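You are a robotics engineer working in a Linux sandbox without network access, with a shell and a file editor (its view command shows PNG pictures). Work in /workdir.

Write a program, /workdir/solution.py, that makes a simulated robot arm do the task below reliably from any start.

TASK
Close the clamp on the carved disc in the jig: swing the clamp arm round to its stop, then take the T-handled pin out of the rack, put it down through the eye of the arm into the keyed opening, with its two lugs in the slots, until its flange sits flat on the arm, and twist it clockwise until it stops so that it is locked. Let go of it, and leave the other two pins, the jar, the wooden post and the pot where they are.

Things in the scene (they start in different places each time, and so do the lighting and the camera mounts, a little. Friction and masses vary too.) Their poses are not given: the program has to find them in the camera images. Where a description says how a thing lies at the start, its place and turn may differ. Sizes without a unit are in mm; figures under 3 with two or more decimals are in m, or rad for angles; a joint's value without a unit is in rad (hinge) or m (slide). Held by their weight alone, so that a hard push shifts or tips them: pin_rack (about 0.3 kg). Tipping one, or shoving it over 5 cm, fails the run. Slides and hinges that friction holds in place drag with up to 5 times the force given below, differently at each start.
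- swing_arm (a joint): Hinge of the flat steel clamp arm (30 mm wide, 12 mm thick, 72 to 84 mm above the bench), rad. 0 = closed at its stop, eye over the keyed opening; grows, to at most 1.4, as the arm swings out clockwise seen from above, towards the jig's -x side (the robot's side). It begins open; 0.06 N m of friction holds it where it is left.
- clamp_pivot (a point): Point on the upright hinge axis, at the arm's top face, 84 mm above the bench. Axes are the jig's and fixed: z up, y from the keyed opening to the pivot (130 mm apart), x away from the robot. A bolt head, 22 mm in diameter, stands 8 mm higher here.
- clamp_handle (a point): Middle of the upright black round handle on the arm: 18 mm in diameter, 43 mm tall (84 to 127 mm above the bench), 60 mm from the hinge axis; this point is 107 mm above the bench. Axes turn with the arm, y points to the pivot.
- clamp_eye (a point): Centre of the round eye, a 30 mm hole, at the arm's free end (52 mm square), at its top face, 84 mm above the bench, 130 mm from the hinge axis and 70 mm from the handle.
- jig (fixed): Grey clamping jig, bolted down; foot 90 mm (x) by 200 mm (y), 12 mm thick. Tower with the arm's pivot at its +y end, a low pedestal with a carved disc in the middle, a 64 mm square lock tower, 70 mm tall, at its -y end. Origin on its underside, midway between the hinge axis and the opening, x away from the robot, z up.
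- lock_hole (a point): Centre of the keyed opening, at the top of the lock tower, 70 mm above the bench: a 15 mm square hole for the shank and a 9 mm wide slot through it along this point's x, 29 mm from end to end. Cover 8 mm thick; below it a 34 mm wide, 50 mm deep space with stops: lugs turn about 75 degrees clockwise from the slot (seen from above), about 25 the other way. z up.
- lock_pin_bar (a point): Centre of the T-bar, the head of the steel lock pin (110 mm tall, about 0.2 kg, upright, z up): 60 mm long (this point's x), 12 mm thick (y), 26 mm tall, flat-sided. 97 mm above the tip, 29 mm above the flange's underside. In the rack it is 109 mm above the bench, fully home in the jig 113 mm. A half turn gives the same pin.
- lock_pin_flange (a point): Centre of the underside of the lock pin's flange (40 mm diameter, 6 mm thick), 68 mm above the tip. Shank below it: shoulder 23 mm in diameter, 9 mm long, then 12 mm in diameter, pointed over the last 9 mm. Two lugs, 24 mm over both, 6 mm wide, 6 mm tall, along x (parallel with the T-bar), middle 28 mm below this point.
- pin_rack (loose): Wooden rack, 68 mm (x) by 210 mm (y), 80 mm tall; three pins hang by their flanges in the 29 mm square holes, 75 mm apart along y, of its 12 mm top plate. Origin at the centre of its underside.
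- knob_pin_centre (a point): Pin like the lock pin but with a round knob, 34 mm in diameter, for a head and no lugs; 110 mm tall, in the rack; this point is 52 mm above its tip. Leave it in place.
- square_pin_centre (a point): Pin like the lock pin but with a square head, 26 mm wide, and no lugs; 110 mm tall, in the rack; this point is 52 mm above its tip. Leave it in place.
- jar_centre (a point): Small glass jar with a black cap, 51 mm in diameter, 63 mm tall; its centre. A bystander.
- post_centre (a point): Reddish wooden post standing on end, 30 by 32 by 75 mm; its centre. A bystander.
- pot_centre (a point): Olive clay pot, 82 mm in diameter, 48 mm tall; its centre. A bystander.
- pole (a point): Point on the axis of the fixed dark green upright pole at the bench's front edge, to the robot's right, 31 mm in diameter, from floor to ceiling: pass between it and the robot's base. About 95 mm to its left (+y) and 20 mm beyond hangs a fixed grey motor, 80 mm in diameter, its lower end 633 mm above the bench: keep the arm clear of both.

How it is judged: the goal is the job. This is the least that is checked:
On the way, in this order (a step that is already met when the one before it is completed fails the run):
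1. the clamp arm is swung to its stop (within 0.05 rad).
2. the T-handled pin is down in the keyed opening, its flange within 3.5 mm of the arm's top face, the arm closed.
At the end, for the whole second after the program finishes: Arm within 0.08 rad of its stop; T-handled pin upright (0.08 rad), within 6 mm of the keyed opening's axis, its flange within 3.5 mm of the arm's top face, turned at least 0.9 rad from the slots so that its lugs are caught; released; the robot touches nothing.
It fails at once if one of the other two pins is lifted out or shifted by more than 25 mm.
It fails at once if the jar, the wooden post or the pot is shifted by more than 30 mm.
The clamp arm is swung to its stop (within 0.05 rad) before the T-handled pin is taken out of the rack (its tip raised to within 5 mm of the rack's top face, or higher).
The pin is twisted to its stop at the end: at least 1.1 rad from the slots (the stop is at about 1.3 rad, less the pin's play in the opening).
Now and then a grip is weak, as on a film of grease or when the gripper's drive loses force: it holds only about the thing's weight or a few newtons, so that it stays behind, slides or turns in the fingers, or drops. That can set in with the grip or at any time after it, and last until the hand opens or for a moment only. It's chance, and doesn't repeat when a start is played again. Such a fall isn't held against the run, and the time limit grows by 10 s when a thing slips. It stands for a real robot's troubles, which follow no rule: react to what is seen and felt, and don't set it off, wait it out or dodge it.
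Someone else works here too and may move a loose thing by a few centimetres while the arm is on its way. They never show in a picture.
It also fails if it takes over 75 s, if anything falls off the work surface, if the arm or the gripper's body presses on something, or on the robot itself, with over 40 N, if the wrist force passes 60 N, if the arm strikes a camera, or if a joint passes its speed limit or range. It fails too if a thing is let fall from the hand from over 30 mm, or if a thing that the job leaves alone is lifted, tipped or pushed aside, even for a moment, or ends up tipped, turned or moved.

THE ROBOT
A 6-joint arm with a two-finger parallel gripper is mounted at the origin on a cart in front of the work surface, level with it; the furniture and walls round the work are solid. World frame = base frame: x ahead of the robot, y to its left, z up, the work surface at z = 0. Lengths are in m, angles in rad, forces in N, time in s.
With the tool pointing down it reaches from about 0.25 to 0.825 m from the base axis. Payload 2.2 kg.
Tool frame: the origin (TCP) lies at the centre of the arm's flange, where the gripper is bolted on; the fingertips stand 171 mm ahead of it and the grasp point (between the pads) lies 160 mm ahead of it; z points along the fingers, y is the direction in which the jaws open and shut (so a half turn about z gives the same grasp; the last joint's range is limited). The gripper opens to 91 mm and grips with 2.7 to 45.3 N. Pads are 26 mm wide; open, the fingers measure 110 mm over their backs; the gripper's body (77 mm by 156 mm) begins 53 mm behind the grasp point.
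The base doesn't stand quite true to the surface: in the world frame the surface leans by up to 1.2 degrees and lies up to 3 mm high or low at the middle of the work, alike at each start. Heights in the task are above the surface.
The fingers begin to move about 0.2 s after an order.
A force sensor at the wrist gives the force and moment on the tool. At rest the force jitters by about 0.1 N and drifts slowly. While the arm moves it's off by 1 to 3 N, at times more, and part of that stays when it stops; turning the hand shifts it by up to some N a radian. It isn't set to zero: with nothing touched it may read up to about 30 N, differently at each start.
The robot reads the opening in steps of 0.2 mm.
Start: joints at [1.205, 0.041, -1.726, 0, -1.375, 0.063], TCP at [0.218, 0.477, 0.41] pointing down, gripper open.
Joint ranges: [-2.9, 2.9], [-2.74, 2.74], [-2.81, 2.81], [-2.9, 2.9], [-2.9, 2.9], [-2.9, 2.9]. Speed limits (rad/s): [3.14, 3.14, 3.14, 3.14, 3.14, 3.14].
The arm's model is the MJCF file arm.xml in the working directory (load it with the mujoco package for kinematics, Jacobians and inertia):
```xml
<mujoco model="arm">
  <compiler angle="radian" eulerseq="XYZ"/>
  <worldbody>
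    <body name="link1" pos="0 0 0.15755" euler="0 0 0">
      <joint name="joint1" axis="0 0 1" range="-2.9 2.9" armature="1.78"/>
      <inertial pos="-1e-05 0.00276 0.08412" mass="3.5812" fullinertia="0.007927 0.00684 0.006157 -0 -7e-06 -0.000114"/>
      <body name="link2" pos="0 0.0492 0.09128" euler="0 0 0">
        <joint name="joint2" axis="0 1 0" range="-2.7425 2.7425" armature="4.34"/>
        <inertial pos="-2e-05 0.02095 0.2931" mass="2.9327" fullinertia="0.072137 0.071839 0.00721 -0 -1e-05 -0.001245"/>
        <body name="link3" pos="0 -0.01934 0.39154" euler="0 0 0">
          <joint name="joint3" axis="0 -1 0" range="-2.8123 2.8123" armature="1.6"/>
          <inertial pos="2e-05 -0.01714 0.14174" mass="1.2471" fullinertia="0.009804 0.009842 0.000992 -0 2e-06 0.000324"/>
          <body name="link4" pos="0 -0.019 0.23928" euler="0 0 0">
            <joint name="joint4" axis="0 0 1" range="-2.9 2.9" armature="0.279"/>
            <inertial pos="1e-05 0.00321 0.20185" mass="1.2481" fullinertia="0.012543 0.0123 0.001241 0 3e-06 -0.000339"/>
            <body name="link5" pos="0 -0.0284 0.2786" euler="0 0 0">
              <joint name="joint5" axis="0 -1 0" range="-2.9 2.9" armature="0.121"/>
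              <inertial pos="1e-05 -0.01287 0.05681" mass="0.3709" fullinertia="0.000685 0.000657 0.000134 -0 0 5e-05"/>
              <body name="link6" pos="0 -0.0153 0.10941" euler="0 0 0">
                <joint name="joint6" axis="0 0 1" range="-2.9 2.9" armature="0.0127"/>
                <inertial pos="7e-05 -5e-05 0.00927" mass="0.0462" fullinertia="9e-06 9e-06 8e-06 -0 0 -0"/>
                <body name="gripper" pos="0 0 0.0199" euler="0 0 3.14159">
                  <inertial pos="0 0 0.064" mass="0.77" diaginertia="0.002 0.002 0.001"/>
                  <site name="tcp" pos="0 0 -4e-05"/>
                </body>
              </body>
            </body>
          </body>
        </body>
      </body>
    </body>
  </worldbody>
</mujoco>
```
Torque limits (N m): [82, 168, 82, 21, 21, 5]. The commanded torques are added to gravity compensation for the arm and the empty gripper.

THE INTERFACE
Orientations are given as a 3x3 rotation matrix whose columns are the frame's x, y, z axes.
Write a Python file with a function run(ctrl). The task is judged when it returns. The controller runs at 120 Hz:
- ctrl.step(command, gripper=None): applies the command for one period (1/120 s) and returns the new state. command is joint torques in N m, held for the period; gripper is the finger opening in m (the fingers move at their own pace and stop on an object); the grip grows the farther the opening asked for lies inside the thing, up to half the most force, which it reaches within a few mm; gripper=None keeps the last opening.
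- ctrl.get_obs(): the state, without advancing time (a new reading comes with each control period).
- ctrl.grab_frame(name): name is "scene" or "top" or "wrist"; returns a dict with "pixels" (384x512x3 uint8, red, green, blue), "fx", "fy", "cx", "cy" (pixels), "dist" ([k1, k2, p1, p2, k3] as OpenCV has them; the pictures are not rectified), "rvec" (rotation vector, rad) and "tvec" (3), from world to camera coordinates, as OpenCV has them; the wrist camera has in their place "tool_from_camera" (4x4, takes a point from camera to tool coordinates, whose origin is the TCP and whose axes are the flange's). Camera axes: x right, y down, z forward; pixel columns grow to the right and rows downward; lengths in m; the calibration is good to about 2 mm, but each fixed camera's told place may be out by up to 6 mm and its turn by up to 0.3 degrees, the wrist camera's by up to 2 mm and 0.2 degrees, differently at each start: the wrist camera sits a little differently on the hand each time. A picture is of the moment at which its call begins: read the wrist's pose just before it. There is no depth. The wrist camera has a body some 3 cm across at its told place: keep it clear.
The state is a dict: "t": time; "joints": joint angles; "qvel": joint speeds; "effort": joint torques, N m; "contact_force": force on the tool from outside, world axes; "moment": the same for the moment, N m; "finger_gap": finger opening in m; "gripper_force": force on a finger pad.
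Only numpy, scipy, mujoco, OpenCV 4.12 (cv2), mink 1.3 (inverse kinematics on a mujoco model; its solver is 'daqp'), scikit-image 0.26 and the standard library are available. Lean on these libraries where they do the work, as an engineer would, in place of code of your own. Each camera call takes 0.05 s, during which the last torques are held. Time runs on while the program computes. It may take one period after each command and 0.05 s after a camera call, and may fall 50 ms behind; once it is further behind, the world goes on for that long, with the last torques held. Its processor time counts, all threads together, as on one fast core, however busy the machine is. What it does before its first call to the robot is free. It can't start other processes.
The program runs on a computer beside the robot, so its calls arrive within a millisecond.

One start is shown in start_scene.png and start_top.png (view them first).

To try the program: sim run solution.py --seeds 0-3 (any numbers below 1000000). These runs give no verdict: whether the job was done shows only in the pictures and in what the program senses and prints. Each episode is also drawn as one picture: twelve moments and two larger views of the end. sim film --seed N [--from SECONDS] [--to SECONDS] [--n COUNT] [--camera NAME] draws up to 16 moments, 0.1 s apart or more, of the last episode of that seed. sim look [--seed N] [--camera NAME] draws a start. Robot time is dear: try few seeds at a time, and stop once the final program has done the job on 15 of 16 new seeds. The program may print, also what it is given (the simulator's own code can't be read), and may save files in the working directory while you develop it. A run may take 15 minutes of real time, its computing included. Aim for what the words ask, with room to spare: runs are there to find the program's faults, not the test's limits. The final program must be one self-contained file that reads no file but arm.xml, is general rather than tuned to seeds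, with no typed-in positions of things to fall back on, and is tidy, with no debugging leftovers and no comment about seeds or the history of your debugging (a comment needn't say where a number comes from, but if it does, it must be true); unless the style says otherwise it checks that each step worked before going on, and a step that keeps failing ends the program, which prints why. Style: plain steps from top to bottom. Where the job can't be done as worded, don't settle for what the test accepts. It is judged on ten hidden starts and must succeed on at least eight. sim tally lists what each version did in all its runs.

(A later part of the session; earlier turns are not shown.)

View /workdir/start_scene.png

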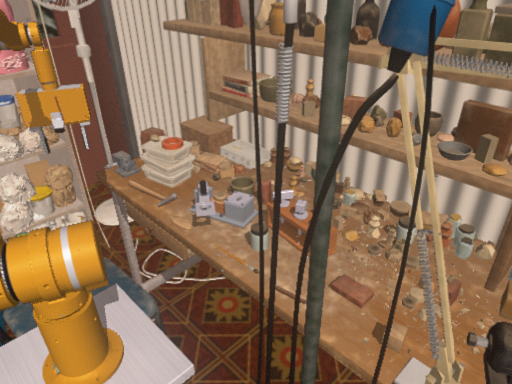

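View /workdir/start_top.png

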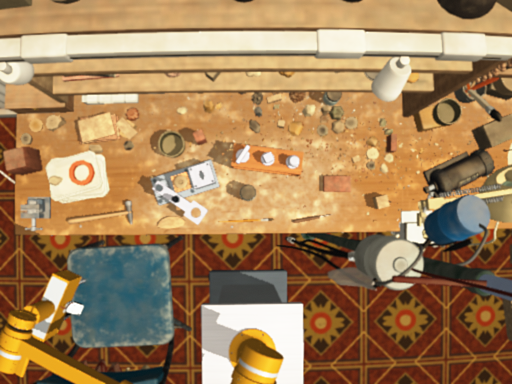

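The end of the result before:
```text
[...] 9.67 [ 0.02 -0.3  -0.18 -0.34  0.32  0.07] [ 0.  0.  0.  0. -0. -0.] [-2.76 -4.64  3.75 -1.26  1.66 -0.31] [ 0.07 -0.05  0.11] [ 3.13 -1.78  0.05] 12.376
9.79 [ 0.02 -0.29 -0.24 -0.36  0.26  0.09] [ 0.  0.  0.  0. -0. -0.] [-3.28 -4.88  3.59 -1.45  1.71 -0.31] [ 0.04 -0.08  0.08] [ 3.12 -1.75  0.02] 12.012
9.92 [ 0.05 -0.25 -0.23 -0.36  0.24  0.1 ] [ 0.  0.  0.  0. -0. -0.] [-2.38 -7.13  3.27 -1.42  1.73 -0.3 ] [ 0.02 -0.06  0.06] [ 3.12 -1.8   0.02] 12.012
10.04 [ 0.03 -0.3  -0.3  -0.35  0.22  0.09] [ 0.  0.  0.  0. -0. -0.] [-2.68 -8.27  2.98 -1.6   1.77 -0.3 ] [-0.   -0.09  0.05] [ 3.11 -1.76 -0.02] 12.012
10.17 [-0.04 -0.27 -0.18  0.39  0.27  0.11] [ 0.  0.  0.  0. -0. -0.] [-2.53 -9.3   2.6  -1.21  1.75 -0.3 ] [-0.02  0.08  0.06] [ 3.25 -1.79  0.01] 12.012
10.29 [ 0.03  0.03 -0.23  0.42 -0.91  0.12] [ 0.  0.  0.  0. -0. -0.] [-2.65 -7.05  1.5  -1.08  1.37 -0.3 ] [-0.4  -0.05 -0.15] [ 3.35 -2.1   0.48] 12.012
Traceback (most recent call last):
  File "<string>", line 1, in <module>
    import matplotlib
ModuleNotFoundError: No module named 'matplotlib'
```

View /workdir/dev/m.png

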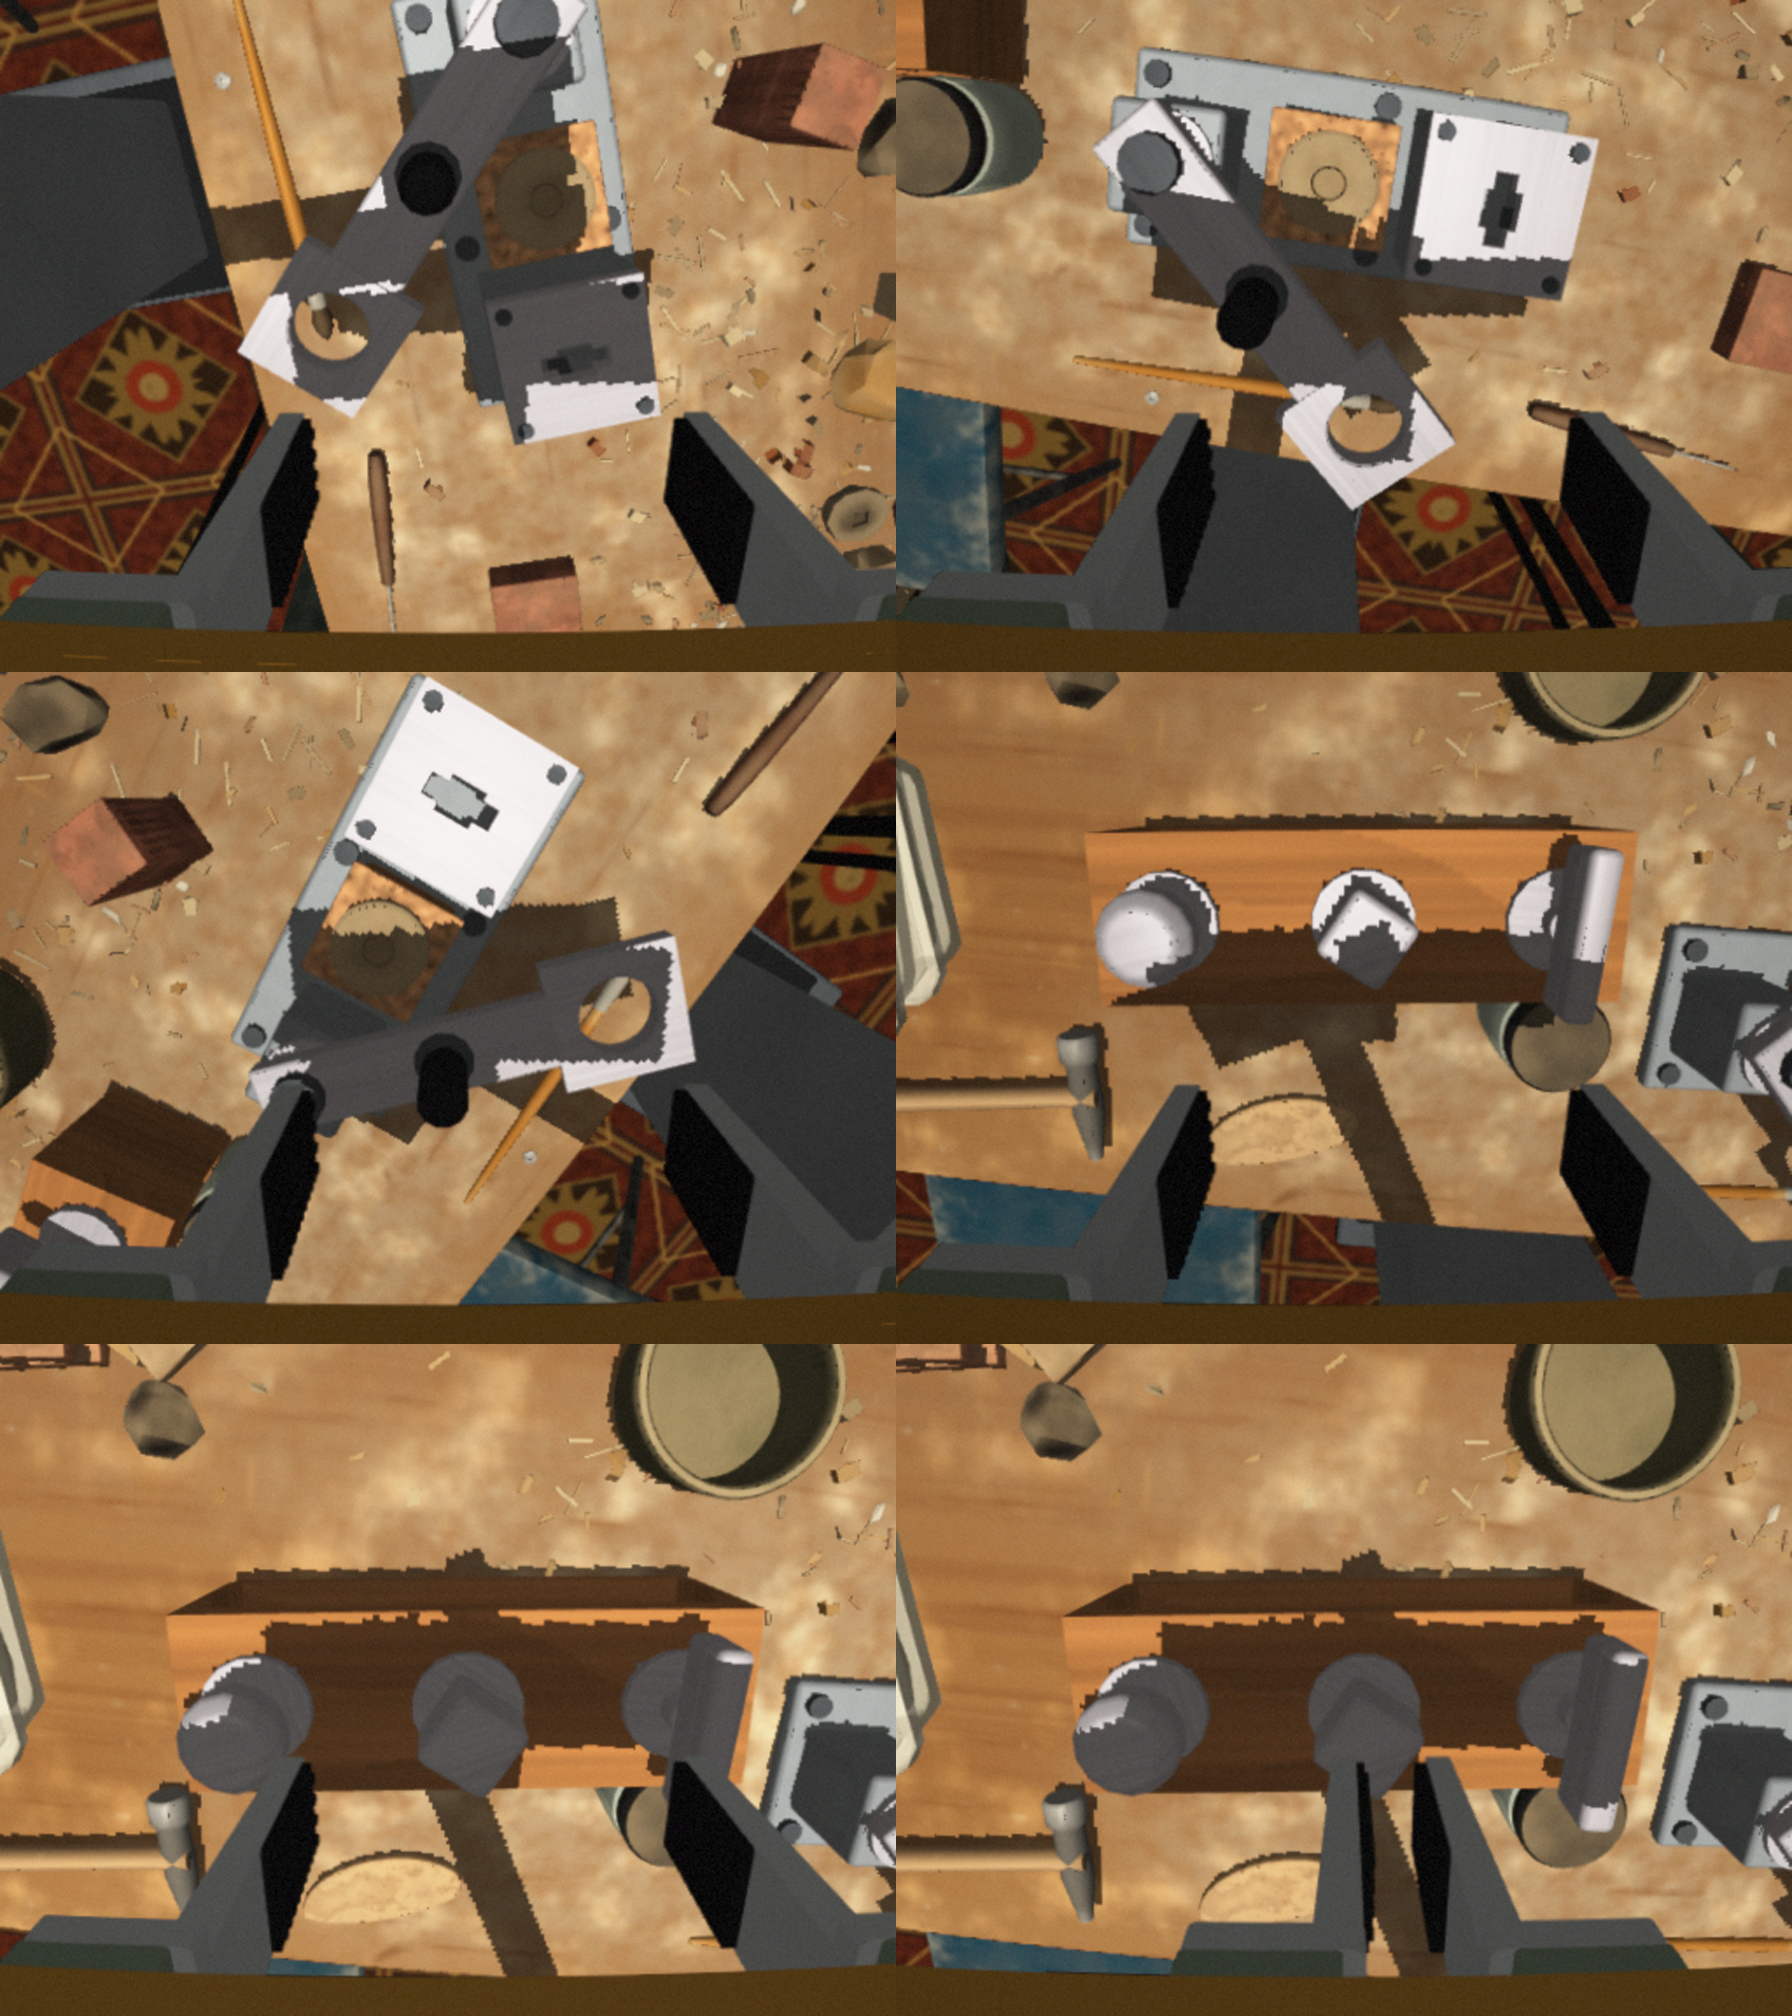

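```bash
cd /workdir; cat > dev/vis.py <<'E'
"""Close the clamp arm on the jig, then lock it with the T-handled pin.

The top camera gives the rough layout. Exact poses come from fitting the things'
outlines to wrist pictures, and every contact is guarded by the wrist force sensor.
Poses are 4x4 matrices; the hand's pose is that of the grasp point between the pads.
"""
import itertools

import cv2
import mink
import mujoco
import numpy as np
from scipy.optimize import least_squares
from scipy.spatial.transform import Rotation

DT = 1 / 120
GRASP_REACH = 0.160         # grasp point ahead of the TCP
ARM_LENGTH = 0.130          # hinge axis to eye, and to the keyed opening
ARM_TOP = 0.084
HANDLE_ARC = 0.060          # hinge axis to handle
HANDLE_RADIUS = 0.009
RACK_TOP = 0.080
RACK_HOLES = (-0.075, 0.0, 0.075)
BAR_THICKNESS = 0.012
PIN_TIP = 0.068             # tip below the flange's underside, which is the pin's origin


class Failure(Exception):
    """A step that cannot be completed."""


# ---------------------------------------------------------------- geometry

def shift(x=0.0, y=0.0, z=0.0):
    pose = np.eye(4)
    pose[:3, 3] = x, y, z
    return pose


def turn(x=0.0, y=0.0, z=0.0):
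    pose = np.eye(4)
    pose[:3, :3] = cv2.Rodrigues(np.array([x, y, z], float))[0]
    return pose


def nudge(six):
    return shift(*six[:3]) @ turn(*six[3:])


def apply(pose, points):
    return np.asarray(points) @ pose[:3, :3].T + pose[:3, 3]


def relative(frame, pose):
    return np.linalg.solve(frame, pose)


def yaw_of(pose):
    return np.arctan2(pose[1, 0], pose[0, 0])


def distance(a, b):
    return np.linalg.norm(a[:3, 3] - b[:3, 3])


def block(width, length, bottom, top, y=0.0):
    sides = (-width / 2, width / 2), (y - length / 2, y + length / 2), (bottom, top)
    return np.array(list(itertools.product(*sides)))


def bevel(corners, size):
    inwards = np.sign(corners.mean(0) - corners) * size
    return np.vstack([corners + inwards * keep for keep in 1 - np.eye(3)])


def cylinder(diameter, bottom, top, y=0.0):
    angles = np.linspace(0, 2 * np.pi, 24, endpoint=False)
    return np.array([(diameter / 2 * np.cos(a), y + diameter / 2 * np.sin(a), z)
                     for a in angles for z in (bottom, top)])


def placed(pose, shape):
    return [apply(pose, part) for part in shape]


DOWN = turn(x=np.pi)

# Shapes are lists of convex parts. Jig and clamp arm have their origin on the bench under the hinge.
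JIG = [block(0.090, 0.200, 0, 0.012, -ARM_LENGTH / 2), block(0.064, 0.064, 0.012, 0.070, -ARM_LENGTH)]
CLAMP = [block(0.030, 0.120, 0.072, ARM_TOP, -0.045), block(0.052, 0.052, 0.072, ARM_TOP, -ARM_LENGTH)]
HANDLE = [cylinder(2 * HANDLE_RADIUS, ARM_TOP, 0.127, -HANDLE_ARC)]
PIN = [bevel(block(0.060, BAR_THICKNESS, 0.016, 0.042), 0.0015), cylinder(0.040, 0, 0.006),
       cylinder(0.023, -0.009, 0), block(0.024, 0.006, -0.031, -0.025),
       np.vstack([cylinder(0.012, -0.059, 0.016), (0, 0, -PIN_TIP)])]


# ---------------------------------------------------------------- vision

def greyness(rgb):
    """1 on steel and 0 on wood, in light and shadow alike."""
    return np.clip(((rgb[..., 2] + 2) / (rgb[..., 0] + 2) - 0.68) / 0.22, 0, 1)


def blackness(rgb):
    return np.clip((42 - rgb.max(-1)) / 20, 0, 1)


def sample(image, pixels):
    return cv2.remap(image, pixels.astype(np.float32), None, cv2.INTER_LINEAR)


class View:
    """A picture, with its camera's pose and a mask of where the hand doesn't hide the scene."""

    def __init__(self, frame, hand=None, gap=0.0):
        self.rgb = frame["pixels"].astype(np.float32)
        self.focal = np.array([frame["fx"], frame["fy"]])
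        self.centre = np.array([frame["cx"], frame["cy"]])
        self.radial = np.r_[np.asarray(frame["dist"])[[4, 1, 0]], 1]
        self.clear = np.ones(self.rgb.shape[:2], np.float32)
        self.hand = hand
        if hand is None:
            self.camera = np.linalg.inv(shift(*frame["tvec"]) @ turn(*frame["rvec"]))
            return
        self.camera = hand @ shift(z=-GRASP_REACH) @ frame["tool_from_camera"]
        gripper = [block(0.080, 0.160, -0.065, -0.053)]
        for side in (-1, 1):
            gripper.append(np.vstack([block(0.022, 0.012, 0, 0.013, side * (gap / 2 + 0.004)),
                                      block(0.034, 0.024, -0.055, -0.030, side * (gap / 2 + 0.010))]))
        self.clear -= self.silhouette(placed(hand, gripper))

    def project(self, points, mount=np.eye(4)):
        local = apply(np.linalg.inv(self.camera @ mount), points)
        xy = local[..., :2] / local[..., 2:]
        r2 = np.minimum((xy ** 2).sum(-1, keepdims=True), 1.5)
        return xy * np.polyval(self.radial, r2) * self.focal + self.centre

    def silhouette(self, parts, mount=np.eye(4)):
        mask = np.zeros(self.rgb.shape[:2], np.uint8)
        for part in parts:
            corners = np.round(self.project(part, mount) * 16).astype(np.int32)
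            cv2.fillConvexPoly(mask, cv2.convexHull(corners), 1, shift=4)
        return mask.astype(np.float32)


class Outline:
    """Points along a shape's outline in a view, each paired with the nearest edge in the picture."""

    def __init__(self, view, parts, mount, material, reach):
        self.view = view
        corners = view.project(np.vstack(parts), mount)
        first, second, share, offset = [], [], [], 0
        for part in parts:
            own = corners[offset:offset + len(part)].astype(np.float32)
            hull = offset + cv2.convexHull(own, returnPoints=False).ravel()
            hull = np.r_[hull, hull[0]]
            run = np.r_[0, np.cumsum(np.linalg.norm(np.diff(corners[hull], axis=0), axis=1))]
            along, side = np.modf(np.interp(np.arange(1, run[-1] - 1, 3), run, np.arange(len(run))))
            first.append(hull[side.astype(int)])
            second.append(hull[side.astype(int) + 1])
            share.append(along)
            offset += len(part)
        first, second, share = np.concatenate(first), np.concatenate(second), np.concatenate(share)[:, None]
        tangent = corners[second] - corners[first]
        points = corners[first] + share * tangent
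        normal = tangent[:, ::-1] * (1, -1) / np.linalg.norm(tangent, axis=1, keepdims=True)

        steps = np.arange(-reach - 3, reach + 4)
        lines = points[:, None] + steps[:, None] * normal[:, None]
        clear = sample(view.clear, lines) > 0.99
        outside = sample(view.silhouette(parts, mount), (points + 2 * normal)[None])[0] < 0.5
        visible = outside & clear[:, reach:reach + 7].all(1)

        # The edge is where the material ends; to a fraction of a pixel, where the colours are half mixed.
        colours = sample(view.rgb, lines)
        amount = material(colours)
        drop = (amount[:, 1:-5] + amount[:, 2:-4] - amount[:, 4:-2] - amount[:, 5:-1]) / 2
        drop *= clear[:, :-6] & clear[:, 6:]
        best = np.argmax(drop * (1 - 0.3 * abs(steps[3:-3]) / reach), axis=1)
        rows = np.arange(len(best))
        across = colours[rows[:, None], best[:, None] + np.arange(7)]
        across = across - across[:, -1:]
        mixed = np.einsum("nkc,nc->nk", across, across[:, 0]) / ((across[:, :1] ** 2).sum(-1) + 1)
        edge = steps[best] + np.clip(mixed, 0, 1).sum(1) - 0.5

        found = visible & (drop[rows, best] > 0.5)
        self.visible = visible.sum()
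        self.first, self.second, self.share = first[found], second[found], share[found]
        self.normal, self.edge = normal[found], (points + edge[:, None] * normal)[found]

    def errors(self, vertices, mount):
        corners = self.view.project(vertices, mount)
        points = corners[self.first] * (1 - self.share) + corners[self.second] * self.share
        return ((points - self.edge) * self.normal).sum(1)


def fit(views, model, spread, material=greyness, reaches=(12, 6, 3)):
    """Fit model(x) -> (parts, camera correction) to the views, for x within about 0 +- spread.

    Returns x and the share of the visible outline that then lies on an edge.
    """
    spread = np.asarray(spread)
    scaled = np.zeros(len(spread))

    def errors(scaled):
        parts, mount = model(scaled * spread)
        return np.concatenate([outline.errors(np.vstack(parts), mount) for outline in outlines])

    for reach in reaches:
        outlines = [Outline(view, *model(scaled * spread), material, reach) for view in views]
        scaled = least_squares(lambda s: np.r_[errors(s), s], scaled, loss="cauchy",
                               f_scale=reach / 4, max_nfev=8).x
    visible = sum(outline.visible for outline in outlines)
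    return scaled * spread, np.sum(abs(errors(scaled)) < 1.5) / max(visible, 30)


def response(image, regions):
    """At each pixel, the weighted sum of the image's means over the (weight, mask) regions round it."""
    kernel = sum(weight * mask / mask.sum() for weight, mask in regions)
    return cv2.filter2D(image, -1, kernel.astype(np.float32), borderType=cv2.BORDER_CONSTANT)


def search_pin(view, guesses, reach):
    """The guessed pin pose that, slid level by up to `reach`, best matches the picture."""
    grey = cv2.pyrDown((greyness(view.rgb) - 0.5) * view.clear)
    best_score, best = -np.inf, guesses[0]
    for guess in guesses:
        body = view.silhouette(placed(guess, PIN))[::2, ::2].astype(np.uint8)
        if body.sum() < 100:
            continue
        grown, shrunk = cv2.dilate(body, None, iterations=3), cv2.erode(body, None, iterations=3)
        left, top, width, height = cv2.boundingRect(grown)
        window = np.s_[top:top + height, left:left + width]
        score = response(grey, [(1, (body - shrunk)[window] > 0), (-1, (grown - body)[window] > 0)])
        origin, *axes = view.project(guess[:3, 3] + [(0, 0, 0), (0.01, 0, 0), (0, 0.01, 0)]) / 2
        pixels = np.dstack(np.indices(score.shape)[::-1]) - (left + width // 2, top + height // 2)
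        slide = pixels @ np.linalg.inv((axes - origin) / 0.01)
        score[np.hypot(slide[..., 0], slide[..., 1]) > reach] = -1
        peak = np.unravel_index(score.argmax(), score.shape)
        if score[peak] > best_score:
            best_score, best = score[peak], shift(*slide[peak]) @ guess
    return best
E
cat > dev/t3.py <<'E'
import sys,pickle,time; sys.path.insert(0,'dev')
from vis import *
np.set_printoptions(precision=2,suppress=True,linewidth=200)
top,j,r,V,L=pickle.load(open('dev/d3.pkl','rb'))
def H(t):
    T=np.eye(4);T[:3,3]=t[0];T[:3,:3]=t[1];return T@shift(z=.16)
vs=[View(f,H(t),g) for (f,t),g in zip(V,[.091]*5+[.012])]
def draw(v,parts,mount=np.eye(4),mat=greyness,S=1.75):
    im=cv2.resize((v.rgb[...,::-1]**.7*5.2*(.6+.4*v.clear[...,None])).astype(np.uint8),None,fx=S,fy=S,interpolation=cv2.INTER_CUBIC)
    for p in parts: cv2.polylines(im,[cv2.convexHull((((v.project(p,mount)+.5)*S-.5)*16).astype(np.int32))],True,(0,255,0),1,cv2.LINE_AA,4)
    for e in Outline(v,parts,mount,mat,3).edge: cv2.circle(im,tuple((((e+.5)*S-.5)*16).astype(int).tolist()),16,(0,0,255),-1,cv2.LINE_AA,4)
    return im
J0=shift(*j[0][:2])@turn(z=j[1]); a0=j[1]-j[2]
def model(x):
    J=J0@nudge(x[:6]); return placed(J,JIG)+placed(J@turn(z=-a0-x[6]),CLAMP+HANDLE),nudge(x[7:])
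t=time.process_time()
x,q=fit(vs[:3],model,[.02,.02,.01,.02,.02,.1,.1]+[.002]*3+[.003]*3,reaches=(30,16,8,4,3)); print(x*1e3,q,time.process_time()-t)
ims=[draw(v,*model(x)) for v in vs[:3]]
J=J0@nudge(x[:6]); M=nudge(x[7:])
for v in vs: v.camera=v.camera@M
for v in vs[:3]: print(fit([v],lambda y:(placed(J@turn(z=-a0-x[6]-y[0]),HANDLE),np.eye(4)),[.2],blackness))
rk=relative(J,shift(*r[0])@turn(z=r[1])); rk=J@shift(*rk[:2,3],RACK_TOP)@turn(z=yaw_of(rk))
for v in vs[3:]:
  for y in RACK_HOLES[::-1]:
    t=time.process_time()
    P=search_pin(v,[rk@shift(y=y)@turn(z=a) for a in np.radians(np.arange(-90,90,15))],.04)
    x,q=fit([v],lambda x:(placed(P@nudge(x),PIN),np.eye(4)),[.01,.01,.002,.005,.005,.2]); P=P@nudge(x)
    print(y,P[:3,3]*1e3,yaw_of(P),x*1e3,q,time.process_time()-t)
  ims.append(draw(v,placed(P,PIN)))
cv2.imwrite('dev/m.png',np.vstack([np.hstack(ims[i:i+2]) for i in (0,2,4)]))
print(L[::40,46:49].T)
E
python dev/t3.py
```

View /workdir/dev/m.png

```text
[-5.19  6.77 -5.86 -7.75 15.8  52.72 17.48 -0.52 -0.61 -0.33  0.12  1.18  0.29] 0.8148148148148148 0.957270831
(array([0.]), np.float64(0.7894736842105263))
(array([-0.03]), np.float64(0.5909090909090909))
(array([-0.03]), np.float64(0.4666666666666667))
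0.075 [551.85 325.36  83.51] -1.0406167898840535 [ -2.32  -0.83  12.02  -0.14   0.08 -98.08] 0.3106796116504854 0.15981839099999995
0.0 [563.74 245.38  75.7 ] 0.23770038122014706 [  0.35   0.26   3.74   0.57   0.05 133.07] 0.5384615384615384 0.14573246899999992
-0.075 [571.9  167.81  72.59] 0.031519450263553274 [ -0.98  -1.53   0.11 -32.61  10.65 -72.85] 0.9339622641509434 0.13897843899999973
0.075 [550.92 325.53  70.96] -1.0958909017875267 [   0.39   -0.06   -0.52    0.27  -19.05 -153.67] 0.40298507462686567 0.1438430620000002
0.0 [565.26 245.92  83.09] 0.09568233284541171 [ 7.22  0.97 11.25  0.2  -0.76 -8.94] 0.5373134328358209 0.1345131709999996
-0.075 [572.06 169.42  74.63] 0.03168066332263824 [  0.69   1.71   2.2    0.92   1.46 -72.91] 0.8133333333333334 0.13572381600000005
0.075 [551.78 324.25  72.28] -1.0165351396046451 [  1.95  -0.14   0.81   1.18   0.27 -73.99] 0.4626865671641791 0.12917308299999997
0.0 [564.57 245.74  79.74] 0.1448702347701505 [  3.86   0.84   7.85   0.73 -14.08  40.17] 0.5967741935483871 0.15125764800000008
-0.075 [572.01 169.32  74.44] 0.028313590666579697 [  0.63   1.61   2.02   1.11   3.16 -76.27] 0.8051948051948052 0.13238451299999987
[[-0.02  0.08 -0.01  0.01 -0.03 -0.05 -0.   -0.03 -0.01 -0.03 -0.   -0.02 -0.03 -0.04 -0.03 -0.06 -0.08 -0.05 -0.14 -0.06  0.01 -0.04 -0.03 -0.03 -0.03 -0.04 -0.03 -0.04 -0.03 -0.04]
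 [-0.04 -0.01  0.01 -0.02 -0.06 -0.06 -0.03 -0.02 -0.02 -0.03 -0.05 -0.04 -0.05 -0.05 -0.02 -0.04 -0.03 -0.03 -0.01 -0.03 -0.07 -0.03 -0.   -0.12 -0.05 -0.05 -0.06 -0.03 -0.04 -0.03]
 [-0.02 -0.01 -0.   -0.02 -0.01 -0.02 -0.03 -0.02 -0.   -0.01 -0.02 -0.03 -0.   -0.   -0.01 -0.   -0.01  0.02  0.01 -0.01  0.01 -0.01 -0.   -0.01 -0.02 -0.01 -0.01  0.   -0.01 -0.02]]
```

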